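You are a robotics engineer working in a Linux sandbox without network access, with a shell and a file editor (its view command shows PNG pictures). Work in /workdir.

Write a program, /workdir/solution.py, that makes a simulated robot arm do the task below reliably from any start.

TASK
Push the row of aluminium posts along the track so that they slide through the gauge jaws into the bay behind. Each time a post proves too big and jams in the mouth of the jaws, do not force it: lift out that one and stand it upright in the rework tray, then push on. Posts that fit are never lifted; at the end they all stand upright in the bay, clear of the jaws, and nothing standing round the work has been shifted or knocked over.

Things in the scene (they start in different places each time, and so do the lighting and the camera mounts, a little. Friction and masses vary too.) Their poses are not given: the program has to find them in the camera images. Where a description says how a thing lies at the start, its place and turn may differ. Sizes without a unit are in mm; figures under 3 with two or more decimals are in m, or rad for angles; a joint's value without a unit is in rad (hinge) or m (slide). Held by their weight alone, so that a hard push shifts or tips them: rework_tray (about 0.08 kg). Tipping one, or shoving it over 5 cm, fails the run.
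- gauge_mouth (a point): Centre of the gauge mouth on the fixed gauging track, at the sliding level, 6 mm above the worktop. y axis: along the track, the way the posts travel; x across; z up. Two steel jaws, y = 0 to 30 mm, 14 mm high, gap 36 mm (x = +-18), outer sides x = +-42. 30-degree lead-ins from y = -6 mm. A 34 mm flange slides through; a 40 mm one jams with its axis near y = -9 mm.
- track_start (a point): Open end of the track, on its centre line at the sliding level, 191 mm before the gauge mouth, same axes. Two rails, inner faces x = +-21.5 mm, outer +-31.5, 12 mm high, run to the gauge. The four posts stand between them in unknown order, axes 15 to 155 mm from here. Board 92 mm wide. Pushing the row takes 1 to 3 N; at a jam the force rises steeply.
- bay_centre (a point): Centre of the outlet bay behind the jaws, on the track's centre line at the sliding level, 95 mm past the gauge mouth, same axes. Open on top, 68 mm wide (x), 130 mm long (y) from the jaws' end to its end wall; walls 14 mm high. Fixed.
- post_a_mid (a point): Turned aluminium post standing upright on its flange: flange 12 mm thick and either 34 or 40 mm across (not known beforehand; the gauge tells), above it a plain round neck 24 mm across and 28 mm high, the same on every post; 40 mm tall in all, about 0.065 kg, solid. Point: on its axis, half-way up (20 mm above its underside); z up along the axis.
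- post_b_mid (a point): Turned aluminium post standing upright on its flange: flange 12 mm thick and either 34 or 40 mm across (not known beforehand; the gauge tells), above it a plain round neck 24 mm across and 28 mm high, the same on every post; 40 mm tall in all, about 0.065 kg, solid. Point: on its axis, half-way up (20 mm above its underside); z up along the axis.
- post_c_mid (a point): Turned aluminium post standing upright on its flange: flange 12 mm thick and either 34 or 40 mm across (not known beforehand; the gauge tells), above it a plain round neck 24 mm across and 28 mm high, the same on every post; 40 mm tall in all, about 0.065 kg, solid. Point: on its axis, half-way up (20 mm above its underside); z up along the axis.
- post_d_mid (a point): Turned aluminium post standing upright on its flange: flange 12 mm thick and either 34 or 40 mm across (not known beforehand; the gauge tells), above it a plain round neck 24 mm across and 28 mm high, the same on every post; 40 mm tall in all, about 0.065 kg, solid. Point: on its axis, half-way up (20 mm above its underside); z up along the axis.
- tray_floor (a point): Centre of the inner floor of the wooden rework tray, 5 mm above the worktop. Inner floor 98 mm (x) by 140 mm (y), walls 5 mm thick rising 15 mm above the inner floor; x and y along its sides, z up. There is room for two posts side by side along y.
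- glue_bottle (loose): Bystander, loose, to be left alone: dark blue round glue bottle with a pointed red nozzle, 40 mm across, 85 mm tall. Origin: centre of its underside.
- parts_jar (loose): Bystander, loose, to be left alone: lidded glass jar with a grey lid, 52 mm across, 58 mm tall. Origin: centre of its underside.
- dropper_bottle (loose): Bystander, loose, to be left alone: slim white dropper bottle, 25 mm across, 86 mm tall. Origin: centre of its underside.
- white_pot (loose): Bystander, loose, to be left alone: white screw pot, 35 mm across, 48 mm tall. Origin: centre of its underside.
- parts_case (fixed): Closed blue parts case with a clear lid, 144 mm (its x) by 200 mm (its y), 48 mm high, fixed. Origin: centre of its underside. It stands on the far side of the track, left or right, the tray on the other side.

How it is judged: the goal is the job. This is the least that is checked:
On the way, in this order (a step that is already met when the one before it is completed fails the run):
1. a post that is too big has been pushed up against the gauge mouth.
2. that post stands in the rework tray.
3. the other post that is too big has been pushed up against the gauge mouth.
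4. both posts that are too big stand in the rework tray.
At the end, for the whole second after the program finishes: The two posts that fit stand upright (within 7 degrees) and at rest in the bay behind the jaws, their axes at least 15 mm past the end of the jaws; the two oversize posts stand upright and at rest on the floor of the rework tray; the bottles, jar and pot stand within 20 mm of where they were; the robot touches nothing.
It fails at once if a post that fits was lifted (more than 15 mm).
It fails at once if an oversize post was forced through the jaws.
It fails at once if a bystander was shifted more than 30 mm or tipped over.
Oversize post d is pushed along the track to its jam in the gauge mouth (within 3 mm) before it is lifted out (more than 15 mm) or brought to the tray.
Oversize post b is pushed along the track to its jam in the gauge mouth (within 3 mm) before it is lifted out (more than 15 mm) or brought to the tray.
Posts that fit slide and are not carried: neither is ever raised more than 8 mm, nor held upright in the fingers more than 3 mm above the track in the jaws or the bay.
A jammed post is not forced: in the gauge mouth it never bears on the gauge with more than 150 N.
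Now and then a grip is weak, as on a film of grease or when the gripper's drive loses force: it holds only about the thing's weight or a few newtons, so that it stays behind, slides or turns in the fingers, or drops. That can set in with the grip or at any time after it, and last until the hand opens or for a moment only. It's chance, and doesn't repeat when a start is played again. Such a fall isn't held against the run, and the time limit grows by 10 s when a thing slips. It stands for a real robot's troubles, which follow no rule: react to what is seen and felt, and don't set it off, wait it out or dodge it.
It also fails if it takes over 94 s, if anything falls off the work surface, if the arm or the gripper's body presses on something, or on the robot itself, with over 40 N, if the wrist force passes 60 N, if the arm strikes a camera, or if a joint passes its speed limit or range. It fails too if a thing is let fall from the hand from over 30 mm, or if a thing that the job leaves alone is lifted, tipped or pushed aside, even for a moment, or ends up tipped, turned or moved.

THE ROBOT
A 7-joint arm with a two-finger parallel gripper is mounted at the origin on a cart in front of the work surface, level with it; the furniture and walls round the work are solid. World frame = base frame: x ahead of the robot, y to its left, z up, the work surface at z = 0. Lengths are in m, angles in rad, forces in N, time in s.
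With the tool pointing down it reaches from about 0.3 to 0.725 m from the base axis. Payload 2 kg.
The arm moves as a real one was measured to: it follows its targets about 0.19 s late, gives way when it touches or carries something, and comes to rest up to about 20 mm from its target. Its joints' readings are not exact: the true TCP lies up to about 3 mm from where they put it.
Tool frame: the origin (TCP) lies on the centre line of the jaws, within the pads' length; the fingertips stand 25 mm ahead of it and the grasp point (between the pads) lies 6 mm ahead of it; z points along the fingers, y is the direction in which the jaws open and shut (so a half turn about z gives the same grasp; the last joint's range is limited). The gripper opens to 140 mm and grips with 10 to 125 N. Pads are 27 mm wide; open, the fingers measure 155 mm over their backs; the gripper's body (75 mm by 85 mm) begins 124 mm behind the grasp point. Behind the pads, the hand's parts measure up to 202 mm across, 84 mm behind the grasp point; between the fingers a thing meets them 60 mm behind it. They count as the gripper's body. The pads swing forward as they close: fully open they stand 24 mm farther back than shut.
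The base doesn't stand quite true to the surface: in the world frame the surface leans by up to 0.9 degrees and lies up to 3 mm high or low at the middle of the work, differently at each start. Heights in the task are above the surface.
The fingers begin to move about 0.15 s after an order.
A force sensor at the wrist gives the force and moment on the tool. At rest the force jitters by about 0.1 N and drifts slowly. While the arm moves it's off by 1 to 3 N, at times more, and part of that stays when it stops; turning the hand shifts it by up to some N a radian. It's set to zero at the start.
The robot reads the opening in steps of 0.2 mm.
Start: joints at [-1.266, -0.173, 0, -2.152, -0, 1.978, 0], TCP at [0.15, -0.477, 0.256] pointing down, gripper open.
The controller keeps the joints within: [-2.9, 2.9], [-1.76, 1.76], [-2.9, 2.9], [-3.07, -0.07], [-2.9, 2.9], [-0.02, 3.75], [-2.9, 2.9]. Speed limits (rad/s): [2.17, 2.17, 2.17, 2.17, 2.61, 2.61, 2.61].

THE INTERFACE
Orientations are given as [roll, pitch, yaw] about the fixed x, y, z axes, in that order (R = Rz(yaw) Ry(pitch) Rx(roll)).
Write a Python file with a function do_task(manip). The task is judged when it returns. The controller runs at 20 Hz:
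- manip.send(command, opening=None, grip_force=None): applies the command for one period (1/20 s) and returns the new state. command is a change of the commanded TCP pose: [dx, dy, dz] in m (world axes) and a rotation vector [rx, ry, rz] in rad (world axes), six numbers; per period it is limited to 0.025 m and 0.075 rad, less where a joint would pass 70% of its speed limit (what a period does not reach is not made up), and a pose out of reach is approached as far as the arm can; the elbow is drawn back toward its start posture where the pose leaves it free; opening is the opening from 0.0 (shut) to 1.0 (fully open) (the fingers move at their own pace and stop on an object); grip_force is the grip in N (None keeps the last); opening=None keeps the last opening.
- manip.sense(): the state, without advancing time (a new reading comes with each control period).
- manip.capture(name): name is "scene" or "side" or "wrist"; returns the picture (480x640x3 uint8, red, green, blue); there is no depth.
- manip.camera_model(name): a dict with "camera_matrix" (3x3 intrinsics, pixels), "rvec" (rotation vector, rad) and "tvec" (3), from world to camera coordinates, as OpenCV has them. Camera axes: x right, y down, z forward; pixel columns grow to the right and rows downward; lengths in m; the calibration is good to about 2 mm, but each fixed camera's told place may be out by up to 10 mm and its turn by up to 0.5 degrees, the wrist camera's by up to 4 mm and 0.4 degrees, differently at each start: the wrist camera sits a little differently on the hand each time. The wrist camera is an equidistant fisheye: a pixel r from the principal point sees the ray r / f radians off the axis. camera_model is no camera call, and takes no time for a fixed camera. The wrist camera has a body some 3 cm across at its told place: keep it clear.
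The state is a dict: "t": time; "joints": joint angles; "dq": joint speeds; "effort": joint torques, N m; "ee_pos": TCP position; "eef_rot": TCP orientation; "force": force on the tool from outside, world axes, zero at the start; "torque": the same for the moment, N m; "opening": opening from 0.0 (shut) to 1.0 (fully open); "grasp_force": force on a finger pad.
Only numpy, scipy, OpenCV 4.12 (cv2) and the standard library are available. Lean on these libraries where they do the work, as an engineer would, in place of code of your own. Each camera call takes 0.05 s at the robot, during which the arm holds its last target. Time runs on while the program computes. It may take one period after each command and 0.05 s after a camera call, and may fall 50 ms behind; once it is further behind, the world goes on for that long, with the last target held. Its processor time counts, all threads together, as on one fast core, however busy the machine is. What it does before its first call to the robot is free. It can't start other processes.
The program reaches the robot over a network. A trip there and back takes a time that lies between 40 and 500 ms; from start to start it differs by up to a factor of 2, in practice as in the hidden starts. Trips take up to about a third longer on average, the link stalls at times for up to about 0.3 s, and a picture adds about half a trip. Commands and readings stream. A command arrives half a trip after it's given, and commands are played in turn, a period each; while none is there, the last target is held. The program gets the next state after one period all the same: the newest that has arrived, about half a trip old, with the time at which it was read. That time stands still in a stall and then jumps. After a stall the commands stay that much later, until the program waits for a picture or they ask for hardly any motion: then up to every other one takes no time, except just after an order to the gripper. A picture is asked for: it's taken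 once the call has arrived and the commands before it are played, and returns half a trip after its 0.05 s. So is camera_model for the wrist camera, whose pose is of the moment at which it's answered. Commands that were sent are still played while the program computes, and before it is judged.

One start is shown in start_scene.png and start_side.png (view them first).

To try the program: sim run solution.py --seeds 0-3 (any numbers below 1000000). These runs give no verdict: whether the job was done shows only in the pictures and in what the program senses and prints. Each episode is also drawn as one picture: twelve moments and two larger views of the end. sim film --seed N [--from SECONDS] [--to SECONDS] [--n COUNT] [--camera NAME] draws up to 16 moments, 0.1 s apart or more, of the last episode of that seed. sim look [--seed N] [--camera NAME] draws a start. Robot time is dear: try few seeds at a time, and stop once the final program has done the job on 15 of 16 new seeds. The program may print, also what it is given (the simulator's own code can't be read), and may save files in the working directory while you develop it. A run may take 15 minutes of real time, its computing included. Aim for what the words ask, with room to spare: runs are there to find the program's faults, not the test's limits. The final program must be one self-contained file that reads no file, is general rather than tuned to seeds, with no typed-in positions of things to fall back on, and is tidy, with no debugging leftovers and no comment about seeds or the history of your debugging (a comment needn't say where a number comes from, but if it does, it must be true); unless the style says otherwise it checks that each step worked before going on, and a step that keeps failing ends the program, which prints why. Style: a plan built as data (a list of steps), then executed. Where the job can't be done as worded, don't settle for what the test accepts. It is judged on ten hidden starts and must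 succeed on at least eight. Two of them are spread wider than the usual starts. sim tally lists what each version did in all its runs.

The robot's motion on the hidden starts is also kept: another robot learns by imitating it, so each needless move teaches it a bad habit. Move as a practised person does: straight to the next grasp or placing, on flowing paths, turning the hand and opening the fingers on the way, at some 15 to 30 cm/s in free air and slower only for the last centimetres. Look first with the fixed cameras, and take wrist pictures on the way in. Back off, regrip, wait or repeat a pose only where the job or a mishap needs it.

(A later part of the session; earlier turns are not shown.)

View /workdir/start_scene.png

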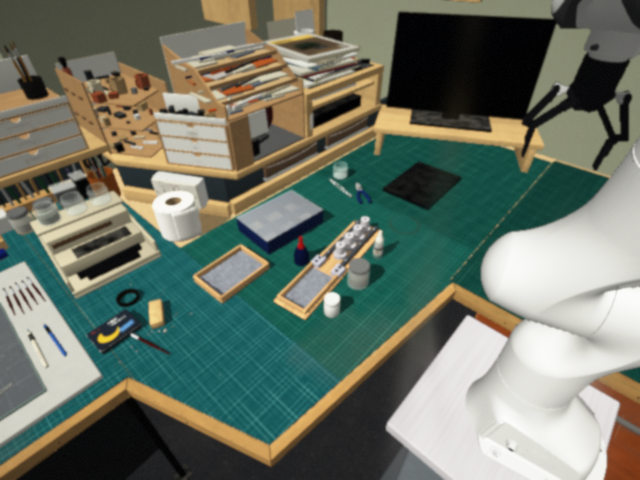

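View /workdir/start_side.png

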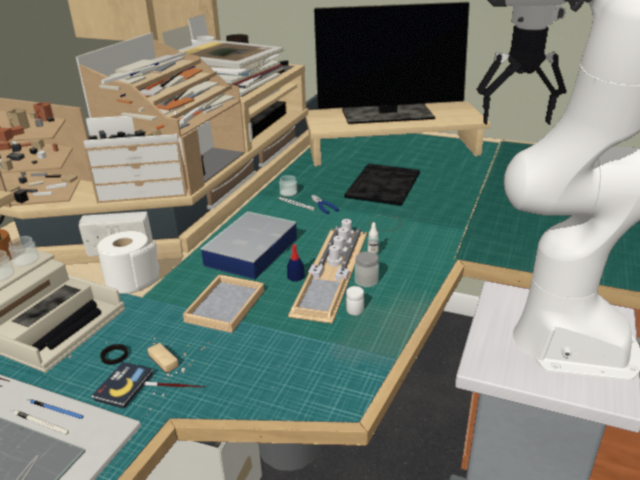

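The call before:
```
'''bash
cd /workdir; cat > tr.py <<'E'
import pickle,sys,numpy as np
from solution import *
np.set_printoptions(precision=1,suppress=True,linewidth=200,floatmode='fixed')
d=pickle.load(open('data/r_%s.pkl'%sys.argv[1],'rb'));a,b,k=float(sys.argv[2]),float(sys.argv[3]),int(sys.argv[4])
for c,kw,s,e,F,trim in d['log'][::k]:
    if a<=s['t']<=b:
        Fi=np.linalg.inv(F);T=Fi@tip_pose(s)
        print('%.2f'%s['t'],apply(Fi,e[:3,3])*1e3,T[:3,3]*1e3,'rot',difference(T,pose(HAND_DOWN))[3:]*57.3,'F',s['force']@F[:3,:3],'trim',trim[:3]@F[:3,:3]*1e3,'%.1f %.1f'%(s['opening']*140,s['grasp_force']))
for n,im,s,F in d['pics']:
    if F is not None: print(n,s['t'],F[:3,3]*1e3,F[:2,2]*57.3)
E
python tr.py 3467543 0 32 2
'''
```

```text
0.93 [-389.1 -553.9  224.0] [-389.1 -553.9  224.0] rot [0.1 0.0 4.5] F [-0.0  0.1  0.0] trim [0.0 0.0 0.0] 140.0 0.0
1.02 [-388.5 -553.3  223.8] [-389.1 -553.9  224.0] rot [0.1 0.0 4.5] F [-0.1  0.1 -0.0] trim [ 0.0 -0.0 -0.0] 140.0 0.0
1.12 [-385.3 -550.4  223.2] [-389.1 -553.9  224.0] rot [0.1 0.0 4.5] F [-0.2 -0.1 -0.3] trim [ 0.0 -0.0 -0.0] 136.0 0.0
1.23 [-378.6 -544.1  222.0] [-387.5 -552.2  223.7] rot [0.2 0.0 4.4] F [-1.2 -0.3  0.0] trim [-0.0  0.0 -0.0] 111.5 0.0
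1.32 [-367.8 -534.2  219.9] [-382.3 -548.4  222.8] rot [0.1 0.1 4.4] F [-0.8 -0.7  0.8] trim [-0.0 -0.0 -0.0] 88.4 0.0
1.43 [-352.8 -520.4  217.1] [-370.6 -539.7  221.2] rot [-0.0  0.0  4.2] F [ 1.2 -0.4 -0.7] trim [-0.2  0.2 -0.1] 61.4 0.0
1.52 [-334.7 -503.7  213.6] [-357.4 -528.6  219.3] rot [-0.1 -0.1  4.1] F [-0.4 -1.2  0.4] trim [-0.6  0.6 -0.2] 38.5 0.0
1.62 [-315.3 -485.8  209.9] [-340.8 -513.4  216.9] rot [-0.1 -0.1  3.9] F [-1.0  1.5 -1.2] trim [-1.1  1.1 -0.5] 13.5 0.0
1.72 [-295.4 -467.4  206.1] [-322.7 -495.9  213.9] rot [-0.1 -0.1  3.7] F [-1.1 -0.4 -0.4] trim [-1.6  1.5 -0.9] 0.0 0.0
1.82 [-275.3 -448.9  202.3] [-302.1 -475.5  209.9] rot [-0.1 -0.1  3.6] F [0.8 0.8 1.8] trim [-1.9  2.0 -1.5] 0.0 0.0
1.92 [-255.1 -430.3  198.5] [-284.6 -457.9  206.3] rot [-0.1 -0.0  3.4] F [0.3 0.1 1.2] trim [-2.2  2.0 -2.0] 0.0 0.0
2.02 [-234.9 -411.7  194.7] [-263.7 -437.0  201.6] rot [-0.2  0.1  3.1] F [-0.4  0.1 -0.5] trim [-2.3  1.9 -2.4] 0.0 0.0
2.12 [-214.7 -393.1  190.8] [-244.4 -417.9  197.2] rot [-0.2  0.1  2.9] F [-0.3  1.9  0.2] trim [-2.2  1.7 -2.8] 0.0 0.0
2.23 [-194.6 -374.4  187.0] [-225.1 -399.3  192.8] rot [-0.2  0.1  2.6] F [ 2.3  0.6 -0.5] trim [-1.9  1.3 -3.0] 0.0 0.0
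2.32 [-174.4 -355.8  183.2] [-207.3 -382.4  188.8] rot [-0.3  0.2  2.3] F [1.3 0.2 0.6] trim [-1.5  0.9 -3.0] 0.0 0.0
2.42 [-154.2 -337.2  179.3] [-186.1 -362.9  184.3] rot [-0.3  0.1  2.0] F [-0.5 -0.5  0.1] trim [-1.0  0.4 -3.0] 0.0 0.0
2.52 [-134.0 -318.6  175.5] [-166.3 -345.0  180.3] rot [-0.3  0.1  1.7] F [-0.4  1.4  1.3] trim [-0.6 -0.1 -2.8] 0.0 0.0
2.62 [-113.9 -300.0  171.6] [-148.4 -328.7  177.1] rot [-0.4  0.1  1.4] F [1.0 0.2 1.7] trim [-0.2 -0.5 -2.5] 0.0 0.0
2.73 [ -93.7 -281.4  167.8] [-127.4 -309.7  173.5] rot [-0.5 -0.1  1.1] F [-0.0 -1.3  1.5] trim [ 0.1 -1.0 -2.4] 0.0 0.0
2.81 [ -73.5 -262.8  164.0] [-111.4 -295.3  169.4] rot [-0.5 -0.1  1.0] F [-0.9  0.0  1.1] trim [ 0.4 -1.3 -2.2] 0.0 0.0
2.92 [ -53.6 -244.5  160.2] [ -87.7 -275.7  164.7] rot [-0.2 -0.1  0.7] F [-1.0 -0.1  0.5] trim [ 0.7 -1.6 -1.7] 0.0 0.0
3.02 [ -35.7 -227.9  156.8] [ -68.4 -260.0  161.4] rot [-0.0 -0.1  0.6] F [-0.0 -0.3 -0.5] trim [ 0.7 -1.4 -1.3] 0.0 0.0
3.12 [ -21.2 -214.6  154.0] [ -46.3 -241.2  157.6] rot [ 0.3 -0.2  0.4] F [ 0.2 -0.6  0.8] trim [ 0.5 -1.0 -0.9] 0.0 0.0
3.23 [ -10.6 -204.8  152.0] [ -28.5 -224.5  154.5] rot [ 0.9 -0.4  0.3] F [ 1.7  0.5 -1.2] trim [ 0.1 -0.5 -0.6] 0.0 0.0
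3.33 [  -4.3 -198.9  150.8] [ -15.1 -210.7  152.1] rot [ 1.3 -0.4  0.3] F [ 0.4  1.2 -0.8] trim [-0.3 -0.2 -0.3] 0.0 0.0
3.42 [  -1.5 -196.4  150.3] [  -7.5 -202.8  150.4] rot [ 1.2 -0.0  0.4] F [1.4 0.5 0.0] trim [-0.4  0.0 -0.1] 0.0 0.0
3.52 [  -0.5 -195.4  150.1] [  -2.8 -197.8  149.4] rot [1.1 0.1 0.4] F [-0.5  0.8 -0.5] trim [-0.5  0.1  0.2] 0.0 0.0
3.62 [  -0.1 -195.1  150.0] [  -0.9 -195.1  148.9] rot [0.9 0.2 0.4] F [ 0.2  0.1 -1.2] trim [-0.5  0.1  0.5] 0.0 0.0
3.73 [  -0.0 -195.0  150.0] [  -0.5 -194.7  149.6] rot [0.7 0.2 0.3] F [ 0.4  0.2 -0.5] trim [-0.4  0.0  0.7] 0.0 0.0
4.05 [  -1.8 -188.7  146.5] [  -2.9 -188.1  147.7] rot [ 0.4 -0.9  1.1] F [-0.2  0.4 -0.0] trim [-0.3 -0.1  0.7] 0.0 0.0
4.15 [  -1.7 -189.2  144.2] [  -3.0 -188.0  147.8] rot [ 0.3 -1.0  1.1] F [-0.0  0.2 -0.0] trim [-0.1 -0.3  0.4] 0.0 0.0
4.25 [  -1.6 -190.8  137.7] [  -3.1 -188.7  147.1] rot [ 0.3 -1.0  1.0] F [-0.4 -0.1  0.3] trim [ 0.1 -0.6  0.2] 0.0 0.0
4.34 [  -1.3 -193.7  126.0] [  -2.8 -189.8  143.8] rot [ 0.3 -1.1  1.0] F [-0.2  0.1  1.2] trim [ 0.3 -0.6  0.2] 0.0 0.0
4.46 [  -1.0 -198.0  108.8] [  -2.0 -192.6  133.4] rot [ 0.4 -1.1  1.0] F [-0.1  0.4  1.2] trim [ 0.5 -0.5  0.2] 0.0 0.0
4.56 [  -0.5 -202.8   88.3] [  -1.3 -196.6  118.8] rot [ 0.4 -1.1  1.0] F [ 0.5 -0.2  1.8] trim [ 0.6 -0.3  0.1] 0.0 0.0
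4.66 [  -0.2 -206.4   68.6] [  -0.8 -201.5   99.8] rot [ 0.5 -1.0  1.0] F [ 0.9 -1.0  0.0] trim [ 0.6 -0.0  0.1] 0.0 0.0
4.76 [  -0.1 -208.2   50.3] [  -0.7 -205.7   79.7] rot [ 0.5 -1.0  0.9] F [ 0.1 -1.2 -0.1] trim [0.7 0.3 0.0] 0.0 0.0
4.86 [  -0.0 -208.9   35.0] [  -0.6 -208.0   60.7] rot [ 0.5 -0.9  0.9] F [ 0.4  0.3 -0.1] trim [ 0.7  0.5 -0.0] 0.0 0.0
4.96 [  -0.0 -209.1   23.7] [  -0.4 -208.8   43.7] rot [ 0.5 -0.8  0.9] F [-1.4 -0.9 -0.7] trim [0.8 0.7 0.0] 0.0 0.0
5.05 [  -0.0 -208.9   14.8] [  -0.2 -208.7   31.2] rot [ 0.5 -0.8  0.9] F [-1.1 -0.0 -0.7] trim [ 0.9  0.7 -0.0] 0.0 0.0
5.16 [  -0.0 -206.7    9.0] [   0.2 -208.4   19.8] rot [ 0.5 -0.8  1.0] F [-0.5 -0.9 -0.1] trim [ 1.0  0.6 -0.0] 0.0 0.0
5.25 [  -0.0 -201.9    6.4] [   0.4 -207.4   12.6] rot [ 0.5 -0.8  1.0] F [-0.0  0.1 -1.5] trim [ 0.9  0.4 -0.0] 0.0 0.0
5.35 [  -0.0 -195.8    5.4] [   0.6 -204.1    7.9] rot [ 0.4 -0.8  1.0] F [-0.5 -1.1 -0.3] trim [ 0.8  0.2 -0.1] 0.0 0.0
5.46 [  -0.0 -189.1    5.1] [   0.7 -198.4    5.7] rot [ 0.4 -0.8  0.9] F [-0.2 -0.3 -0.1] trim [ 0.6  0.1 -0.2] 0.0 0.0
5.56 [  -0.0 -182.2    5.0] [   1.0 -192.3    4.7] rot [ 0.3 -0.8  0.9] F [ 0.9 -0.5  0.2] trim [ 0.4  0.1 -0.2] 0.0 0.0
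5.66 [  -0.0 -175.3    5.0] [   0.9 -186.3    4.9] rot [ 0.2 -0.9  0.9] F [ 0.3 -1.0 -0.6] trim [ 0.2  0.2 -0.1] 0.0 0.5
5.76 [  -0.0 -168.3    5.0] [   0.5 -180.2    5.3] rot [ 0.1 -0.9  0.9] F [-0.3 -0.0 -0.3] trim [ 0.0  0.2 -0.0] 0.0 0.1
5.86 [  -0.0 -161.4    5.0] [   0.0 -173.8    5.7] rot [ 0.0 -0.9  0.9] F [-0.1 -1.0 -0.1] trim [-0.1  0.2 -0.1] 0.0 0.3
5.96 [  -0.0 -154.4    5.0] [  -0.4 -166.9    6.0] rot [ 0.0 -0.9  0.9] F [-0.8 -0.7 -0.9] trim [-0.1  0.2 -0.3] 0.0 0.3
6.05 [  -0.0 -147.5    5.0] [  -0.8 -160.5    6.0] rot [ 0.0 -0.8  0.9] F [ 0.1 -1.4  0.4] trim [ 0.1  0.2 -0.5] 0.0 0.3
6.16 [  -0.0 -140.6    5.0] [  -1.1 -152.9    6.0] rot [ 0.1 -0.8  0.8] F [ 0.4 -0.5 -0.6] trim [ 0.3  0.2 -0.8] 0.0 0.3
6.26 [  -0.0 -133.6    5.0] [  -1.2 -146.0    5.8] rot [ 0.2 -0.8  0.8] F [ 0.1 -0.3  0.4] trim [ 0.5  0.2 -1.0] 0.0 0.4
6.36 [  -0.0 -127.1    5.0] [  -0.7 -139.1    5.5] rot [ 0.2 -0.8  0.8] F [-0.4 -0.4  0.1] trim [ 0.8  0.2 -1.2] 0.0 0.4
6.46 [  -0.0 -122.3    5.0] [   0.1 -132.6    5.2] rot [ 0.3 -0.8  0.7] F [ 0.1 -0.8 -0.1] trim [ 0.9  0.2 -1.3] 0.0 0.4
6.55 [  -0.0 -118.6    5.0] [   0.7 -127.4    5.0] rot [ 0.3 -0.8  0.7] F [-0.0  0.1  0.7] trim [ 0.9  0.2 -1.3] 0.0 0.4
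6.65 [  -0.0 -115.4    5.0] [   1.0 -123.2    4.8] rot [ 0.4 -0.8  0.7] F [-0.1 -1.1  0.4] trim [ 0.7  0.2 -1.3] 0.0 0.4
6.75 [  -0.0 -112.4    5.0] [   1.2 -119.7    4.7] rot [ 0.4 -0.7  0.7] F [ 0.1 -1.0  0.6] trim [ 0.4  0.2 -1.2] 0.0 0.4
6.86 [  -0.0 -109.4    5.0] [   1.3 -116.3    4.6] rot [ 0.4 -0.7  0.7] F [ 0.3 -0.3  0.1] trim [ 0.1  0.2 -1.2] 0.0 0.4
6.96 [   0.0 -106.4    5.0] [   1.1 -113.3    4.7] rot [ 0.4 -0.7  0.6] F [-0.5 -0.4  0.2] trim [-0.2  0.2 -1.1] 0.0 0.4
7.06 [   0.0 -103.4    5.0] [   0.7 -112.7    5.2] rot [ 0.2 -0.7  0.6] F [ 0.2 -3.3 -0.4] trim [-0.4  0.2 -1.0] 0.0 1.4
7.15 [   0.0 -100.4    5.0] [   0.3 -112.5    5.6] rot [ 0.1 -0.7  0.5] F [-0.1 -4.2 -0.2] trim [-0.6  0.2 -1.1] 0.0 2.2
7.26 [  0.0 -97.4   5.0] [  -0.0 -112.4    5.9] rot [-0.1 -0.7  0.4] F [-0.2 -6.2 -0.4] trim [-0.6  0.2 -1.2] 0.0 3.0
7.36 [   0.0 -112.5    5.0] [  -0.1 -112.1    6.3] rot [-0.1 -0.7  0.2] F [-0.5 -7.8 -0.0] trim [-0.6  0.2 -1.5] 0.0 3.9
7.46 [   0.0 -113.9    5.0] [  -0.1 -112.6    6.4] rot [-0.1 -0.7  0.1] F [ 0.3 -2.8  0.2] trim [-0.6  0.1 -1.8] 0.0 1.7
7.55 [  -0.0 -115.3    5.0] [  -1.6 -114.5    5.9] rot [-0.0 -0.4 -0.0] F [-0.9 -0.3  0.1] trim [-0.5  0.2 -2.1] 0.0 0.0
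7.66 [  -0.0 -116.0    5.0] [  -1.7 -116.1    4.8] rot [ 0.1 -0.0  0.1] F [-0.4 -0.5  0.3] trim [-0.1  0.3 -2.3] 0.0 0.0
7.76 [   0.0 -116.3    5.0] [  -1.2 -116.7    3.8] rot [0.2 0.2 0.2] F [ 0.0 -0.6  0.6] trim [ 0.3  0.5 -2.2] 0.0 0.0
8.03 [  -1.3 -118.6    4.9] [  -0.9 -118.5    2.3] rot [0.4 0.3 0.1] F [-0.0  0.2  0.1] trim [ 0.4  0.6 -1.7] 0.0 0.0
8.13 [  -1.3 -118.6    7.2] [  -0.6 -118.2    2.4] rot [0.4 0.3 0.1] F [-0.0  0.1  0.1] trim [ 0.3  0.6 -1.1] 0.0 0.0
8.22 [  -1.3 -118.6   13.8] [  -0.4 -118.3    3.0] rot [0.4 0.2 0.1] F [-0.1  0.2 -0.8] trim [ 0.1  0.6 -0.6] 0.0 0.0
8.33 [  -1.3 -118.6   25.0] [  -1.0 -118.9    7.9] rot [0.2 0.2 0.1] F [-0.5 -0.1 -0.9] trim [-0.0  0.6 -0.4] 0.0 0.0
8.42 [  -1.3 -117.3   36.4] [  -1.7 -119.8   15.6] rot [0.0 0.2 0.1] F [ 0.3 -0.0  0.2] trim [-0.1  0.8 -0.4] 0.0 0.0
8.53 [  -1.2 -113.0   44.8] [  -2.8 -119.6   29.7] rot [-0.1  0.0 -0.0] F [-0.7 -0.1  0.1] trim [ 0.1  1.1 -0.4] 2.3 0.0
8.63 [  -1.1 -104.3   49.3] [  -3.5 -116.6   40.3] rot [-0.2 -0.1 -0.2] F [-0.3 -0.0  0.6] trim [ 0.5  1.4 -0.4] 26.4 0.0
8.73 [ -1.0 -90.8  51.1] [  -3.5 -109.8   47.4] rot [-0.2 -0.3 -0.3] F [ 0.1 -1.3  0.2] trim [ 1.1  1.5 -0.5] 47.6 0.0
8.83 [ -0.8 -74.6  51.7] [ -2.7 -98.1  50.9] rot [-0.1 -0.3 -0.4] F [ 0.2 -1.5  0.4] trim [ 1.6  1.5 -0.5] 48.0 0.0
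8.92 [ -0.6 -57.3  51.9] [ -1.9 -85.2  52.0] rot [-0.0 -0.4 -0.4] F [-1.5  0.4 -0.4] trim [ 1.9  1.5 -0.6] 48.0 0.0
9.03 [ -0.4 -40.3  51.9] [ -0.7 -65.4  52.9] rot [ 0.1 -0.3 -0.4] F [-0.3 -0.4 -0.6] trim [ 2.1  1.6 -0.8] 48.0 0.0
9.12 [ -0.2 -26.3  50.8] [  0.1 -51.2  53.4] rot [ 0.1 -0.3 -0.3] F [-0.5  0.2  0.6] trim [ 2.1  1.6 -1.1] 48.0 0.0
9.23 [ -0.1 -16.8  46.9] [  1.0 -33.0  52.4] rot [ 0.2 -0.2 -0.1] F [0.5 0.4 1.1] trim [ 1.9  1.7 -1.4] 48.0 0.0
9.32 [ -0.0 -11.8  39.2] [  0.3 -22.0  49.5] rot [ 0.2  0.2 -0.0] F [-0.6  0.7  0.6] trim [ 1.6  1.7 -1.6] 48.0 0.0
9.43 [-0.0 -9.9 29.9] [  0.5 -13.3  42.6] rot [0.3 0.3 0.1] F [-0.3  0.8  1.0] trim [ 1.5  1.7 -1.5] 48.0 0.0
9.53 [-0.0 -9.2 23.0] [ 0.9 -9.7 33.5] rot [0.2 0.4 0.1] F [-0.5  0.7 -0.2] trim [ 1.3  1.7 -1.5] 48.0 0.0
9.62 [-0.0 -9.0 19.8] [ 0.7 -8.1 25.3] rot [0.2 0.5 0.2] F [-0.4 -0.2  0.0] trim [ 1.1  1.4 -1.6] 48.0 0.0
9.72 [-0.0 -8.9 18.6] [ 0.4 -7.6 19.6] rot [0.2 0.4 0.1] F [ 0.1 -0.2 -0.6] trim [ 0.9  1.1 -1.6] 48.0 0.0
9.83 [-0.0 -8.9 18.2] [ 0.3 -7.8 17.1] rot [0.1 0.3 0.1] F [ 0.0 -0.1 -0.2] trim [ 0.8  0.8 -1.4] 48.0 0.0
9.93 [-0.0 -8.9 18.1] [ 0.2 -8.2 16.5] rot [0.1 0.2 0.1] F [-0.4  0.1 -0.1] trim [ 0.8  0.8 -1.4] 48.0 0.0
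10.03 [-0.0 -8.9 18.0] [ 0.1 -8.5 16.3] rot [-0.0  0.1  0.0] F [-0.1 -0.1 -0.1] trim [ 0.8  0.8 -1.4] 48.0 0.0
10.13 [-0.0 -8.9 18.0] [-0.1 -8.8 16.5] rot [-0.1  0.0  0.0] F [-0.1 -0.1  0.1] trim [ 0.8  0.8 -1.4] 33.9 0.0
10.23 [-0.0 -8.9 18.0] [-1.7 -9.3 17.6] rot [-0.1  0.1  0.0] F [-0.4 -0.0 -0.1] trim [ 1.0  0.8 -1.3] 21.4 39.6
10.33 [-0.0 -8.9 18.9] [-1.8 -9.2 17.8] rot [-0.1 -0.0  0.0] F [ 0.2 -0.0 -1.0] trim [ 1.4  0.9 -1.2] 21.4 39.6
10.43 [-0.0 -8.9 23.2] [-1.8 -9.1 17.8] rot [-0.1 -0.1  0.0] F [-0.2 -0.1 -1.0] trim [ 1.9  0.9 -1.1] 21.4 39.8
10.53 [-0.0 -8.9 31.2] [-1.5 -9.4 19.5] rot [-0.1 -0.1  0.0] F [-0.4 -0.1 -2.0] trim [ 2.3  1.0 -1.1] 22.9 14.5
10.62 [-0.0 -8.9 43.3] [-1.3 -9.6 24.1] rot [-0.2  0.0 -0.0] F [ 0.2 -0.5 -2.6] trim [ 2.6  1.1 -1.1] 23.1 14.0
10.72 [-0.0 -8.9 58.8] [ -0.8 -10.0  33.0] rot [-0.3  0.1 -0.0] F [-0.6  0.0 -2.3] trim [ 2.9  1.3 -1.1] 23.1 13.9
10.83 [-0.0 -8.9 75.9] [  1.2 -10.3  48.1] rot [-0.3  0.0 -0.0] F [-1.0  1.8 -0.8] trim [ 3.0  1.6 -1.0] 23.1 13.9
10.93 [ 0.4 -9.6 91.9] [  2.7 -10.4  65.1] rot [-0.3 -0.1 -0.1] F [0.5 0.4 0.2] trim [ 2.6  1.9 -1.0] 23.1 13.9
11.03 [  2.0 -12.7 104.2] [  3.3 -10.4  81.0] rot [-0.3 -0.2 -0.1] F [-1.5 -0.1  0.1] trim [ 1.9  2.3 -1.0] 23.1 13.9
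11.12 [  5.5 -19.3 112.1] [  3.9 -11.4  95.7] rot [-0.1 -0.2 -0.1] F [-0.2  0.7 -0.2] trim [ 1.2  2.6 -1.0] 23.1 13.9
11.22 [ 11.4 -30.4 115.9] [  5.2 -14.9 106.0] rot [-0.0 -0.2  0.0] F [-0.4  1.4  0.1] trim [ 0.5  2.8 -0.8] 23.1 13.9
11.33 [ 20.0 -46.7 117.3] [  8.6 -22.4 112.6] rot [ 0.3 -0.1  0.1] F [-0.3  2.2 -0.2] trim [-0.0  2.9 -0.5] 23.1 13.9
11.43 [ 31.1 -67.5 117.8] [ 14.4 -33.9 115.9] rot [ 0.5 -0.1  0.2] F [-1.7  0.3 -1.3] trim [-0.3  2.8 -0.3] 23.1 13.9
11.53 [ 43.4 -90.8 117.9] [ 24.0 -51.2 117.1] rot [ 0.6 -0.1  0.3] F [-0.9 -0.4 -0.7] trim [-0.5  2.7 -0.2] 23.1 13.9
11.62 [  56.3 -115.0  118.0] [ 33.7 -68.8 117.4] rot [ 0.6 -0.0  0.4] F [-1.9  0.3 -0.9] trim [-0.8  2.5 -0.1] 23.1 13.9
11.72 [  69.3 -139.6  118.0] [ 47.4 -94.3 117.4] rot [0.5 0.0 0.3] F [-1.0 -1.1 -0.3] trim [-1.2  2.2 -0.0] 23.1 13.9
11.83 [  82.4 -164.2  118.0] [  61.4 -121.0  117.3] rot [0.3 0.1 0.3] F [-0.0 -0.0  0.9] trim [-1.6  2.0  0.1] 23.1 13.9
11.93 [  95.0 -188.1  118.0] [  74.3 -146.1  117.3] rot [0.2 0.1 0.2] F [ 0.5 -0.5  0.5] trim [-1.9  1.8  0.3] 23.1 13.9
12.03 [ 106.0 -208.9  117.5] [  87.1 -171.0  117.4] rot [0.0 0.1 0.1] F [ 1.1 -0.6 -0.5] trim [-2.3  1.8  0.4] 23.1 13.9
12.12 [ 114.6 -225.1  114.5] [  97.8 -192.8  117.3] rot [-0.2  0.0 -0.0] F [ 1.2 -0.4 -1.4] trim [-2.4  1.6  0.6] 23.1 13.9
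12.23 [ 120.7 -236.6  107.9] [ 107.9 -214.7  115.4] rot [-0.4  0.1 -0.1] F [0.3 0.4 0.2] trim [-2.3  1.5  0.8] 23.1 13.9
12.32 [ 124.6 -244.0   97.0] [ 113.9 -228.7  111.0] rot [-0.6  0.2 -0.2] F [ 1.0 -1.7 -0.5] trim [-2.0  1.7  1.2] 23.1 13.9
12.43 [ 126.5 -247.5   82.0] [ 119.0 -238.7  101.8] rot [-0.3  0.2 -0.3] F [ 0.2 -1.3  0.5] trim [-1.3  1.7  1.7] 23.1 13.9
12.53 [ 127.2 -248.9   65.2] [ 121.9 -244.1   90.3] rot [-0.2  0.2 -0.4] F [-0.3 -0.4  0.7] trim [-0.5  1.3  2.2] 23.1 13.9
12.62 [ 127.5 -249.3   49.2] [ 124.2 -247.1   75.5] rot [-0.1  0.2 -0.3] F [-0.0 -0.6 -0.1] trim [0.4 1.0 2.4] 23.1 13.9
12.73 [ 127.5 -249.5   37.1] [ 126.2 -248.0   58.3] rot [ 0.1  0.1 -0.2] F [-0.4 -0.9  0.1] trim [0.9 0.7 2.4] 23.1 13.9
12.83 [ 127.6 -249.5   29.9] [ 126.5 -248.0   43.9] rot [ 0.1  0.0 -0.1] F [ 0.3 -0.0 -1.3] trim [1.2 0.5 2.4] 23.1 13.9
12.93 [ 127.6 -249.5   26.0] [ 126.7 -248.1   34.0] rot [ 0.2 -0.0 -0.1] F [ 0.7  0.2 -0.9] trim [1.4 0.1 2.4] 23.1 13.9
13.03 [ 127.6 -249.5   22.9] [ 127.1 -248.5   28.4] rot [ 0.1 -0.0 -0.0] F [-0.4  0.1 -0.5] trim [ 1.6 -0.2  2.4] 23.1 13.9
13.13 [ 127.6 -249.5   20.0] [ 127.7 -249.1   25.1] rot [ 0.1 -0.1 -0.0] F [ 0.1  0.4 -0.2] trim [ 1.7 -0.4  2.4] 23.1 13.9
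13.23 [ 127.6 -249.5   17.2] [ 128.1 -249.5   22.2] rot [ 0.0 -0.1 -0.0] F [ 0.5 -0.0 -0.5] trim [ 1.6 -0.5  2.4] 23.1 13.9
13.33 [ 127.6 -249.5   14.3] [ 128.5 -249.8   19.5] rot [ 0.0 -0.1 -0.0] F [ 0.3  0.1 -0.6] trim [ 1.5 -0.5  2.4] 23.1 13.9
13.43 [ 127.6 -249.5   11.4] [ 128.7 -250.0   17.0] rot [-0.0 -0.1 -0.0] F [-0.0 -0.2 -0.9] trim [ 1.2 -0.4  2.4] 23.1 13.9
13.53 [ 127.6 -249.5    8.5] [ 128.7 -250.1   14.0] rot [-0.0 -0.1 -0.0] F [-0.7  0.2  1.2] trim [ 1.0 -0.3  2.4] 23.1 14.4
13.62 [ 128.7 -250.1   14.0] [ 128.9 -250.2   12.9] rot [-0.0 -0.1 -0.0] F [-0.5  0.1  1.1] trim [ 1.0 -0.3  2.4] 21.6 39.9
13.72 [ 128.7 -250.1   14.0] [ 129.4 -250.4   13.0] rot [-0.0 -0.2 -0.0] F [-1.0  0.4  4.2] trim [ 1.0 -0.3  2.4] 21.6 40.3
13.83 [ 128.7 -250.1   14.0] [ 129.4 -250.3   13.0] rot [-0.0 -0.2 -0.0] F [ 0.2 -0.1  0.0] trim [ 1.0 -0.3  2.4] 35.6 0.0
< truncated lines 127-151 >
...t [ 0.1  0.1 -0.3] F [-1.0 -0.9 -0.7] trim [ 1.4  0.7 -1.7] 0.0 0.2
16.62 [  0.0 -84.0   5.0] [  2.2 -96.9   3.1] rot [ 0.0  0.1 -0.3] F [ 0.5 -0.7 -0.1] trim [ 1.0  0.8 -1.2] 0.0 0.2
16.72 [  0.0 -80.0   5.0] [  2.1 -89.6   3.1] rot [ 0.0  0.1 -0.2] F [-0.2  0.1 -0.2] trim [ 0.4  0.8 -0.7] 0.0 0.1
16.82 [  0.0 -76.6   5.0] [  1.5 -83.5   3.4] rot [-0.0  0.1 -0.1] F [-0.1  0.4 -0.7] trim [-0.0  0.8 -0.3] 0.0 0.1
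16.92 [  0.0 -73.5   5.0] [  0.9 -79.2   3.8] rot [-0.0  0.1  0.0] F [ 0.4 -0.4  0.1] trim [-0.4  0.8  0.1] 0.0 0.2
17.02 [  0.0 -70.5   5.0] [  0.4 -76.0   4.3] rot [-0.1  0.0  0.1] F [ 0.0 -0.5 -0.1] trim [-0.6  0.8  0.3] 0.0 0.2
17.12 [  0.0 -67.6   5.0] [  0.1 -74.9   5.1] rot [-0.1 -0.0  0.0] F [ 0.1 -4.6 -0.4] trim [-0.6  0.8  0.5] 0.0 2.1
17.22 [  0.0 -64.6   5.0] [ -0.1 -74.9   5.7] rot [-0.1 -0.1 -0.1] F [ 0.1 -4.4 -0.5] trim [-0.6  0.8  0.4] 0.0 2.3
17.32 [  0.0 -61.6   5.0] [ -0.4 -74.8   6.0] rot [-0.1 -0.1 -0.3] F [ 0.2 -6.6 -0.7] trim [-0.6  0.8  0.2] 0.0 3.2
17.41 [  0.0 -74.9   5.0] [ -0.5 -74.6   6.2] rot [-0.1 -0.2 -0.4] F [-0.1 -8.1 -0.7] trim [-0.5  0.8 -0.1] 0.0 4.0
17.52 [  0.0 -76.2   5.0] [ -0.5 -74.4   6.2] rot [-0.1 -0.2 -0.5] F [ 0.4 -9.6 -0.4] trim [-0.3  0.7 -0.4] 0.0 4.8
17.62 [ -0.0 -77.7   5.0] [ -0.7 -75.6   6.1] rot [-0.1 -0.1 -0.5] F [-0.3 -0.3 -0.2] trim [-0.2  0.7 -0.6] 0.0 0.1
17.72 [ -0.0 -78.4   5.0] [ -1.1 -76.5   5.5] rot [-0.1 -0.0 -0.1] F [ 0.2  0.5 -0.2] trim [ 0.0  0.7 -0.9] 0.0 0.0
18.02 [  0.6 -78.0   4.4] [  0.3 -77.7   3.5] rot [0.1 0.2 0.1] F [-0.1  0.2 -0.0] trim [ 0.3  0.7 -1.0] 0.0 0.0
18.12 [  0.6 -78.1   5.3] [  0.5 -77.9   3.3] rot [0.1 0.3 0.2] F [-0.1 -0.0  0.1] trim [ 0.3  0.7 -0.7] 0.0 0.0
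18.23 [  0.6 -78.1   9.4] [  0.6 -78.0   3.4] rot [0.1 0.3 0.2] F [-0.3 -0.0  0.0] trim [ 0.3  0.7 -0.5] 0.0 0.0
18.32 [  0.6 -78.1  18.2] [  0.9 -78.1   4.9] rot [0.1 0.3 0.2] F [ 0.2  0.2 -0.7] trim [ 0.3  0.7 -0.3] 0.0 0.0
18.43 [  0.6 -77.8  30.0] [  1.0 -78.5  11.1] rot [0.0 0.3 0.2] F [-0.2  0.1 -0.8] trim [ 0.2  0.7 -0.3] 0.0 0.0
18.53 [  0.6 -75.5  40.3] [  1.6 -79.0  23.3] rot [-0.1  0.2  0.1] F [-0.9 -0.2  1.1] trim [ 0.1  0.8 -0.3] 0.0 0.0
18.62 [  0.5 -69.8  47.1] [  1.9 -78.2  34.4] rot [-0.1  0.0 -0.1] F [-0.5 -0.9  0.2] trim [-0.2  1.1 -0.2] 12.1 0.0
18.73 [  0.4 -59.3  50.3] [  1.7 -74.6  43.7] rot [-0.1 -0.1 -0.2] F [-0.0 -1.8  1.1] trim [-0.5  1.3 -0.3] 37.0 0.0
18.82 [  0.3 -45.0  51.4] [  1.1 -66.4  49.1] rot [-0.0 -0.1 -0.3] F [-0.1 -1.1  0.8] trim [-0.7  1.4 -0.4] 48.0 0.0
18.93 [  0.2 -30.7  51.4] [  0.6 -51.9  51.7] rot [ 0.0 -0.1 -0.4] F [ 0.1 -1.1  0.7] trim [-0.8  1.5 -0.6] 48.0 0.0
19.03 [  0.1 -19.8  48.9] [ -0.1 -36.4  52.3] rot [ 0.1 -0.1 -0.3] F [-0.4  0.8  0.5] trim [-0.9  1.5 -0.7] 48.0 0.0
19.13 [  0.0 -13.1  43.0] [ -1.7 -23.6  51.5] rot [ 0.1 -0.0 -0.2] F [-0.9 -0.3  0.2] trim [-0.7  1.5 -0.9] 48.0 0.0
19.23 [ -0.0 -10.2  34.0] [ -2.5 -15.2  47.5] rot [ 0.1  0.1 -0.0] F [ 0.5 -0.1  1.0] trim [-0.2  1.4 -1.2] 48.0 0.0
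19.33 [-0.0 -9.1 25.7] [ -2.1 -10.3  39.2] rot [0.1 0.1 0.0] F [-0.3  0.0  0.6] trim [ 0.4  1.2 -1.4] 48.0 0.0
19.43 [-0.0 -8.8 20.9] [-1.9 -8.5 29.5] rot [0.1 0.2 0.1] F [ 0.0  0.1 -0.4] trim [ 0.9  0.9 -1.5] 48.0 0.0
19.53 [-0.0 -8.7 19.0] [-1.5 -8.1 22.0] rot [0.1 0.3 0.1] F [-0.1 -0.7 -0.9] trim [ 1.3  0.7 -1.6] 48.0 0.0
19.63 [-0.0 -8.7 18.3] [-1.0 -7.9 18.1] rot [0.1 0.3 0.1] F [-0.3 -0.0 -0.2] trim [ 1.6  0.5 -1.6] 48.0 0.0
19.73 [-0.0 -8.7 18.1] [-0.5 -7.9 16.6] rot [0.1 0.3 0.1] F [-0.4 -0.0 -0.2] trim [ 1.7  0.4 -1.5] 48.0 0.0
19.82 [-0.0 -8.7 18.0] [ 0.0 -8.0 16.1] rot [0.1 0.2 0.0] F [ 0.1 -0.3 -0.2] trim [ 1.7  0.4 -1.5] 48.0 0.0
19.93 [-0.0 -8.7 18.0] [ 0.5 -8.2 16.2] rot [0.0 0.1 0.0] F [-0.3 -0.1 -0.1] trim [ 1.7  0.4 -1.5] 45.8 0.0
20.02 [-0.0 -8.7 18.0] [ 0.5 -8.6 16.2] rot [0.0 0.1 0.0] F [-14.9  -2.4  19.8] trim [ 1.7  0.4 -1.5] 23.7 8.6
20.12 [-0.0 -8.7 18.0] [-0.7 -9.1 16.4] rot [-0.0  0.2 -0.0] F [-1.9  0.1  4.3] trim [ 1.8  0.4 -1.3] 21.4 39.8
20.23 [-0.0 -8.7 18.9] [-0.6 -9.1 16.4] rot [-0.0  0.2 -0.0] F [-0.5  0.0  0.3] trim [ 2.0  0.6 -0.9] 21.4 39.3
20.33 [-0.0 -8.7 23.1] [-0.6 -9.1 16.4] rot [-0.0  0.2 -0.0] F [-0.5 -0.0 -1.2] trim [ 2.1  0.7 -0.5] 21.4 39.3
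20.43 [-0.0 -8.7 31.0] [-0.7 -9.1 18.0] rot [-0.0  0.1  0.0] F [ 0.5  0.4 -2.2] trim [ 2.2  0.7 -0.2] 21.4 39.2
20.53 [-0.0 -8.7 42.8] [-0.9 -9.2 23.6] rot [-0.1  0.1  0.0] F [ 0.1  0.5 -1.2] trim [ 2.4  0.9 -0.2] 21.4 39.2
20.62 [-0.0 -8.7 58.1] [-0.4 -9.4 32.8] rot [-0.2 -0.0  0.1] F [-1.2 -1.3 -1.8] trim [ 2.6  1.0 -0.2] 21.4 39.2
20.72 [-0.0 -8.7 74.9] [ 1.1 -9.7 46.0] rot [-0.3 -0.1  0.1] F [ 0.3 -0.5 -0.9] trim [ 2.6  1.2 -0.1] 21.4 39.2
20.82 [ 0.2 -9.3 91.0] [  2.4 -10.0  64.3] rot [-0.3 -0.2 -0.0] F [-0.6 -0.4 -0.4] trim [ 2.2  1.5 -0.1] 21.4 39.2
20.93 [  1.4 -12.3 103.5] [  2.8 -10.0  81.4] rot [-0.3 -0.3 -0.1] F [-0.3 -0.7 -0.5] trim [ 1.6  1.8 -0.2] 21.4 39.2
21.03 [  3.8 -18.8 111.7] [  3.0 -11.3  97.0] rot [-0.2 -0.3 -0.1] F [-0.0  0.5 -0.2] trim [ 0.9  2.1 -0.1] 21.4 39.2
21.12 [  8.1 -30.0 115.7] [  3.6 -14.8 106.4] rot [-0.1 -0.2 -0.0] F [-0.2  1.3  0.2] trim [0.4 2.3 0.0] 21.4 39.2
21.23 [ 14.3 -46.5 117.3] [  5.9 -22.6 112.9] rot [ 0.1 -0.1  0.0] F [-1.2  0.9 -1.3] trim [0.1 2.4 0.1] 21.4 39.2
21.33 [ 22.5 -67.9 117.8] [  9.7 -34.4 116.4] rot [ 0.5 -0.1  0.1] F [-0.5  1.1 -0.6] trim [-0.0  2.4  0.2] 21.4 39.2
21.43 [ 31.6 -92.1 117.9] [ 16.0 -50.5 117.8] rot [ 0.6 -0.1  0.3] F [-0.4  0.5 -0.4] trim [-0.0  2.4  0.2] 21.4 39.2
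21.52 [  41.3 -117.4  118.0] [ 24.2 -70.5 118.0] rot [ 0.5 -0.0  0.3] F [-0.8  1.0 -1.5] trim [-0.1  2.5  0.1] 21.4 39.2
21.62 [  51.0 -143.1  118.0] [ 33.8 -94.8 117.8] rot [0.4 0.0 0.3] F [-1.1 -0.5 -1.1] trim [-0.3  2.4  0.1] 21.4 39.2
21.73 [  60.8 -168.9  118.0] [  45.3 -124.5  117.5] rot [0.3 0.0 0.3] F [-0.4 -1.4  1.5] trim [-0.6  2.4  0.1] 21.4 39.2
21.83 [  70.6 -194.8  118.0] [  55.1 -150.4  117.3] rot [0.1 0.0 0.2] F [ 0.2 -0.2  0.0] trim [-0.8  2.3  0.3] 21.4 39.2
21.93 [  80.4 -220.6  118.0] [  64.1 -174.5  117.3] rot [-0.0  0.0  0.1] F [-0.4 -0.5 -1.4] trim [-1.1  2.0  0.4] 21.4 39.2
22.03 [  89.8 -245.4  118.0] [  74.3 -203.9  117.5] rot [-0.4  0.1  0.1] F [-0.2  0.4 -1.3] trim [-1.3  2.1  0.6] 21.4 39.2
22.12 [  98.0 -266.7  117.3] [  82.5 -229.0  117.7] rot [-0.7  0.2  0.1] F [ 1.2 -0.1 -1.9] trim [-1.3  2.1  0.7] 21.4 39.2
22.23 [ 104.2 -283.2  114.1] [  91.5 -253.9  117.5] rot [-0.6  0.3 -0.1] F [ 1.2 -0.6 -0.3] trim [-1.0  2.2  0.8] 21.4 39.2
22.32 [ 108.7 -294.9  107.3] [  98.1 -271.3  115.7] rot [-0.4  0.3 -0.3] F [ 0.6 -1.2 -0.3] trim [-0.7  2.3  0.9] 21.4 39.2
22.43 [ 111.5 -302.4   96.2] [ 103.8 -286.8  110.3] rot [-0.2  0.2 -0.4] F [ 0.6 -1.0  0.2] trim [-0.3  2.4  1.2] 21.4 39.2
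22.52 [ 112.8 -305.9   81.2] [ 107.4 -296.0  102.3] rot [ 0.0  0.2 -0.4] F [ 0.1 -1.1  0.5] trim [0.1 2.2 1.8] 21.4 39.2
22.62 [ 113.3 -307.2   64.5] [ 110.0 -302.2   89.6] rot [ 0.2  0.1 -0.4] F [-0.7 -0.8 -0.0] trim [0.7 1.8 2.2] 21.4 39.2
22.73 [ 113.5 -307.7   48.8] [ 112.2 -304.9   73.1] rot [ 0.3  0.0 -0.3] F [ 0.1 -1.6 -0.3] trim [1.2 1.3 2.3] 21.4 39.2
22.83 [ 113.5 -307.8   36.9] [ 113.2 -305.3   56.9] rot [ 0.3 -0.1 -0.1] F [ 0.3  0.5 -0.5] trim [1.3 0.9 2.4] 21.4 39.2
22.93 [ 113.6 -307.8   29.8] [ 113.4 -305.5   43.1] rot [ 0.3 -0.1 -0.0] F [ 0.5  0.4 -0.6] trim [1.4 0.3 2.4] 21.4 39.2
23.03 [ 113.6 -307.9   26.0] [ 113.4 -306.3   33.6] rot [ 0.2 -0.1  0.0] F [ 0.1  0.3 -1.7] trim [ 1.4 -0.2  2.4] 21.4 39.2
23.12 [ 113.6 -307.9   22.9] [ 113.6 -307.1   28.8] rot [ 0.1 -0.1 -0.0] F [-0.4  0.0 -1.9] trim [ 1.4 -0.5  2.4] 21.4 39.2
23.23 [ 113.6 -307.9   20.0] [ 113.9 -307.7   25.2] rot [ 0.0 -0.1 -0.0] F [ 0.1 -0.1 -0.7] trim [ 1.4 -0.6  2.4] 21.4 39.2
23.33 [ 113.6 -307.9   17.2] [ 114.3 -308.0   22.3] rot [ 0.0 -0.1 -0.0] F [-0.6  0.3 -0.5] trim [ 1.3 -0.6  2.4] 21.4 39.2
23.43 [ 113.6 -307.9   14.3] [ 114.6 -308.0   19.4] rot [ 0.0 -0.1 -0.0] F [ 0.1  0.4 -0.7] trim [ 1.1 -0.6  2.4] 21.4 39.2
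23.53 [ 113.6 -307.9   11.4] [ 114.7 -308.1   16.5] rot [ 0.0 -0.1  0.0] F [ 0.0 -0.0 -0.9] trim [ 0.8 -0.6  2.4] 21.4 39.2
23.62 [ 113.6 -307.9    8.5] [ 114.4 -308.0   13.8] rot [ 0.0 -0.1  0.1] F [-0.3 -0.4 -0.7] trim [ 0.6 -0.5  2.4] 21.4 39.2
23.73 [ 114.4 -308.0   13.8] [ 114.8 -308.2   13.4] rot [ 0.0 -0.1  0.1] F [-1.4  0.7  6.2] trim [ 0.6 -0.5  2.4] 21.4 39.8
23.83 [ 114.4 -308.0   13.8] [ 114.8 -308.3   13.5] rot [ 0.0 -0.2  0.1] F [-1.1  0.4  3.9] trim [ 0.6 -0.5  2.4] 21.4 39.6
23.93 [ 114.4 -308.0   13.8] [ 114.8 -308.2   13.4] rot [-0.0 -0.1  0.1] F [ 0.0  0.0 -0.0] trim [ 0.6 -0.5  2.4] 35.6 0.0
24.21 [ 114.4 -308.0   14.0] [ 114.7 -308.1   13.2] rot [ 0.0 -0.1  0.1] F [-0.1  0.0  0.2] trim [ 0.5 -0.5  2.5] 48.0 0.0
24.30 [ 114.4 -308.0   16.4] [ 114.7 -308.2   13.2] rot [ 0.0 -0.1  0.1] F [-0.1 -0.0  0.2] trim [ 0.4 -0.5  2.7] 48.0 0.0
24.40 [ 114.4 -308.0   23.2] [ 114.9 -308.1   13.6] rot [ 0.0 -0.2  0.1] F [-0.0 -0.1 -0.9] trim [ 0.4 -0.4  2.8] 48.0 0.0
24.51 [ 114.4 -308.0   34.7] [ 115.0 -307.6   18.5] rot [ 0.1 -0.1  0.1] F [ 0.5 -0.3 -1.6] trim [ 0.2 -0.5  2.8] 48.0 0.0
24.60 [ 113.8 -306.8   46.8] [ 116.0 -307.6   28.6] rot [ 0.1 -0.1  0.1] F [-0.7  0.1 -0.9] trim [ 0.0 -0.6  2.9] 48.0 0.0
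24.70 [ 111.8 -302.8   55.8] [ 116.8 -307.2   42.2] rot [ 0.1 -0.2  0.1] F [ 0.6  0.6 -0.0] trim [-0.4 -0.7  2.9] 48.0 0.0
24.80 [ 107.7 -294.9   60.9] [ 115.7 -304.9   53.7] rot [ 0.1 -0.2  0.0] F [ 0.9 -0.5  0.1] trim [-1.1 -0.7  2.8] 48.0 0.0
24.90 [ 101.1 -282.0   63.0] [ 112.4 -299.1   61.1] rot [ 0.1 -0.1 -0.1] F [ 0.9 -1.0 -0.1] trim [-1.8 -0.7  2.4] 33.9 0.0
25.01 [  91.9 -264.0   63.7] [ 105.2 -287.3   64.7] rot [ 0.1  0.1 -0.2] F [ 0.8 -1.7  0.1] trim [-2.3 -0.8  1.9] 6.9 0.0
25.11 [  80.7 -241.9   63.9] [  96.1 -271.6   66.0] rot [ 0.0  0.3 -0.3] F [ 0.9 -1.3  1.1] trim [-2.5 -0.9  1.3] 0.0 0.0
25.21 [  68.5 -217.9   64.0] [  85.2 -251.6   66.7] rot [-0.0  0.4 -0.3] F [ 0.3 -0.8  0.4] trim [-2.5 -0.9  0.6] 0.0 0.0
25.30 [  55.9 -193.3   64.0] [  74.2 -230.8   66.9] rot [-0.1  0.4 -0.3] F [ 0.5 -0.1  0.7] trim [-2.5 -0.8 -0.1] 0.0 0.0
25.41 [  43.2 -168.5   64.0] [  60.5 -204.4   66.7] rot [-0.1  0.4 -0.2] F [ 0.6 -0.4  0.7] trim [-2.3 -0.7 -0.7] 0.0 0.0
25.51 [  30.9 -144.3   64.0] [  47.5 -179.2   66.2] rot [-0.1  0.3 -0.1] F [ 0.2  0.2 -1.8] trim [-2.1 -0.5 -1.4] 0.0 0.0
25.60 [  20.0 -123.0   64.0] [  35.6 -156.6   65.6] rot [-0.2  0.2  0.0] F [-0.4 -0.1 -0.3] trim [-1.9 -0.4 -1.8] 0.0 0.0
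25.70 [  11.5 -106.3   62.9] [  23.6 -134.4   64.9] rot [-0.4  0.1  0.2] F [ 0.4 -0.6 -0.7] trim [-1.5 -0.2 -2.2] 0.0 0.0
25.81 [  5.6 -94.8  59.2] [  13.1 -113.9   63.7] rot [-0.4 -0.1  0.3] F [-0.9  1.5  0.0] trim [-1.1  0.0 -2.4] 0.0 0.0
25.90 [  2.2 -88.1  51.8] [   6.5 -100.8   60.9] rot [-0.3 -0.2  0.3] F [0.4 1.3 0.1] trim [-0.7  0.2 -2.3] 0.0 0.0
26.01 [  0.8 -85.2  40.4] [  1.4 -90.9  54.6] rot [-0.1 -0.3  0.3] F [-0.6  0.9  1.1] trim [-0.2  0.4 -2.2] 0.0 0.0
26.10 [  0.2 -84.2  29.0] [ -0.6 -86.6  46.0] rot [-0.0 -0.3  0.3] F [0.9 0.6 0.7] trim [ 0.2  0.6 -2.2] 0.0 0.0
26.21 [  0.1 -83.9  19.5] [ -1.2 -84.4  33.4] rot [ 0.1 -0.2  0.2] F [ 0.8  0.2 -0.5] trim [ 0.6  0.7 -2.2] 0.0 0.0
26.30 [  0.0 -83.0  11.9] [ -1.2 -83.2  23.6] rot [ 0.3 -0.1  0.1] F [-0.0 -0.2 -0.4] trim [ 1.0  0.6 -2.2] 0.0 0.0
26.41 [  0.0 -79.5   7.6] [ -0.6 -82.7  14.0] rot [ 0.3  0.0 -0.0] F [-0.8 -0.6 -0.9] trim [ 1.3  0.4 -2.3] 0.0 0.0
26.51 [  0.0 -73.9   5.9] [ -0.3 -81.4   7.7] rot [ 0.2  0.1 -0.2] F [-0.1 -0.3 -1.0] trim [ 1.4  0.3 -2.3] 0.0 0.0
26.61 [  0.0 -67.4   5.3] [ -0.0 -77.3   4.5] rot [ 0.1  0.2 -0.2] F [ 0.1 -0.1 -0.8] trim [ 1.5  0.5 -2.0] 0.0 0.0
26.70 [  0.0 -60.5   5.1] [  0.4 -71.9   3.3] rot [ 0.1  0.2 -0.2] F [-0.8 -0.1 -0.2] trim [ 1.4  0.6 -1.5] 0.0 0.0
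26.79 [  0.0 -53.6   5.0] [  0.8 -65.6   3.3] rot [-0.0  0.1 -0.2] F [-0.5 -0.2  0.0] trim [ 1.3  0.7 -1.0] 0.0 0.1
26.80 [  0.0 -46.6   5.0] [  0.8 -65.0   3.3] rot [-0.0  0.1 -0.2] F [-0.7 -0.5  0.3] trim [ 1.1  0.7 -0.5] 0.0 0.1
27.00 [  0.0 -39.6   5.0] [  0.8 -50.4   3.9] rot [-0.1  0.1 -0.1] F [-0.1  0.4  0.6] trim [ 1.0  0.7 -0.4] 0.0 0.1
27.11 [  0.0 -32.6   5.0] [  0.7 -44.9   4.5] rot [-0.1 -0.0  0.0] F [-0.5 -0.4  0.2] trim [ 0.8  0.7 -0.1] 0.0 0.1
27.20 [  0.0 -25.6   5.0] [  0.6 -41.5   4.9] rot [-0.1 -0.1 -0.0] F [-0.1 -0.5  0.2] trim [ 0.7  0.6 -0.0] 0.0 0.1
27.31 [  0.0 -18.6   5.0] [  0.6 -36.1   5.2] rot [-0.1 -0.1 -0.0] F [-0.3 -0.7  0.4] trim [ 0.5  0.6 -0.0] 0.0 0.1
27.39 [  0.0 -11.6   5.0] [  0.3 -30.8   5.3] rot [-0.1 -0.1 -0.0] F [-0.0 -0.2  0.3] trim [ 0.4  0.6 -0.1] 0.0 0.2
27.51 [ 0.0 -4.6  5.0] [ -0.2 -22.5   5.4] rot [-0.1 -0.1  0.0] F [-0.0 -0.8  0.7] trim [ 0.3  0.7 -0.2] 0.0 0.2
27.61 [0.0 2.4 5.0] [ -0.8 -15.2   5.4] rot [-0.1 -0.1  0.0] F [0.3 0.1 0.8] trim [ 0.4  0.7 -0.3] 0.0 0.2
27.71 [0.0 9.4 5.0] [-1.5 -8.3  5.4] rot [-0.0 -0.1  0.0] F [-0.1 -0.4  0.7] trim [ 0.7  0.7 -0.4] 0.0 0.2
27.81 [ 0.0 16.4  5.0] [-1.9 -1.6  5.7] rot [-0.0 -0.1  0.0] F [-1.4 -0.7  0.3] trim [ 1.0  0.7 -0.5] 0.0 0.1
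27.91 [ 0.0 23.0  5.0] [-1.2  5.2  5.7] rot [ 0.0 -0.1  0.0] F [-0.5 -0.7  0.1] trim [ 1.5  0.7 -0.6] 0.0 0.2
28.00 [ 0.0 27.2  5.0] [-0.2 11.5  5.5] rot [ 0.1 -0.1  0.0] F [-0.0 -1.1  0.4] trim [ 1.7  0.7 -0.8] 0.0 0.2
28.11 [ 0.0 28.9  5.0] [ 0.6 19.0  5.2] rot [ 0.1 -0.0  0.0] F [0.6 0.2 0.5] trim [ 1.7  0.7 -0.9] 0.0 0.2
28.21 [ 0.0 29.5  5.0] [ 1.0 24.5  4.8] rot [0.1 0.0 0.1] F [0.0 0.4 0.2] trim [ 1.5  0.6 -0.9] 0.0 0.2
28.30 [ 0.0 29.5  5.0] [ 1.2 27.4  4.5] rot [0.1 0.1 0.1] F [ 0.1 -0.3 -0.0] trim [ 1.3  0.6 -0.8] 0.0 0.2
28.41 [ 0.0 28.0  5.5] [ 1.2 28.7  4.2] rot [0.1 0.2 0.1] F [ 0.1 -0.5  0.1] trim [ 1.0  0.6 -0.7] 0.0 0.2
28.51 [ 0.0 26.7  8.7] [ 1.2 28.7  4.2] rot [0.1 0.2 0.1] F [ 0.1 -0.5  0.2] trim [ 0.7  0.6 -0.5] -0.0 0.1
28.60 [ 0.0 26.1 16.6] [ 1.2 28.3  4.2] rot [0.1 0.2 0.0] F [ 0.1 -0.3 -0.1] trim [ 0.4  0.6 -0.3] -0.0 0.0
28.71 [ 0.0 25.9 29.5] [ 0.8 27.0  6.1] rot [ 0.1  0.2 -0.1] F [-0.4 -0.3 -0.8] trim [ 0.1  0.7 -0.1] 0.0 0.0
28.81 [ 0.0 25.8 45.3] [ 0.4 26.0 12.1] rot [-0.1  0.1 -0.1] F [ 0.8  0.4 -0.8] trim [-0.0  0.8 -0.1] 0.0 0.0
28.91 [ 0.0 25.8 60.0] [-0.5 24.6 22.9] rot [-0.3  0.0 -0.1] F [-0.1 -0.4 -0.4] trim [-0.1  0.9 -0.1] 0.0 0.0
29.00 [ 0.0 25.8 70.9] [-1.8 23.4 36.3] rot [-0.4 -0.1 -0.2] F [0.8 0.3 0.3] trim [0.1 1.3 0.0] -0.0 0.0
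29.11 [ 0.0 25.8 76.6] [-2.5 22.9 53.5] rot [-0.5 -0.2 -0.2] F [ 0.2 -0.3 -0.6] trim [0.6 1.9 0.1] -0.0 0.0
29.20 [ 0.0 25.8 78.9] [-1.9 23.4 66.1] rot [-0.4 -0.3 -0.2] F [-0.7  0.3  0.5] trim [1.2 2.6 0.1] -0.0 0.0
29.31 [ 0.0 25.8 79.7] [-0.8 24.4 75.6] rot [-0.3 -0.4 -0.1] F [-0.7 -0.2  1.1] trim [1.6 3.1 0.0] 0.0 0.0
29.41 [ 0.0 25.8 79.9] [-0.2 25.5 79.1] rot [-0.1 -0.3 -0.1] F [0.1 0.4 0.5] trim [1.8 3.4 0.0] 0.0 0.0
29.50 [ 0.0 25.8 80.0] [-0.1 26.4 80.1] rot [ 0.0 -0.2 -0.0] F [-0.1  0.2  0.1] trim [1.8 3.4 0.0] 0.0 0.0
wrist 0.875 [404.2 151.5   6.0] [0.0 0.0]
wrist 3.9 [404.2 151.5   6.0] [0.0 0.0]
wrist 7.925 [408.5 144.8   7.9] [0.9 0.6]
wrist 14.0083 [408.8 147.1   8.1] [0.9 0.7]
wrist 17.975 [408.8 147.1   8.1] [0.9 0.7]
wrist 24.1 [408.1 146.3   8.7] [0.8 0.7]
wrist 29.7833 [408.1 146.3   8.7] [0.8 0.7]
```

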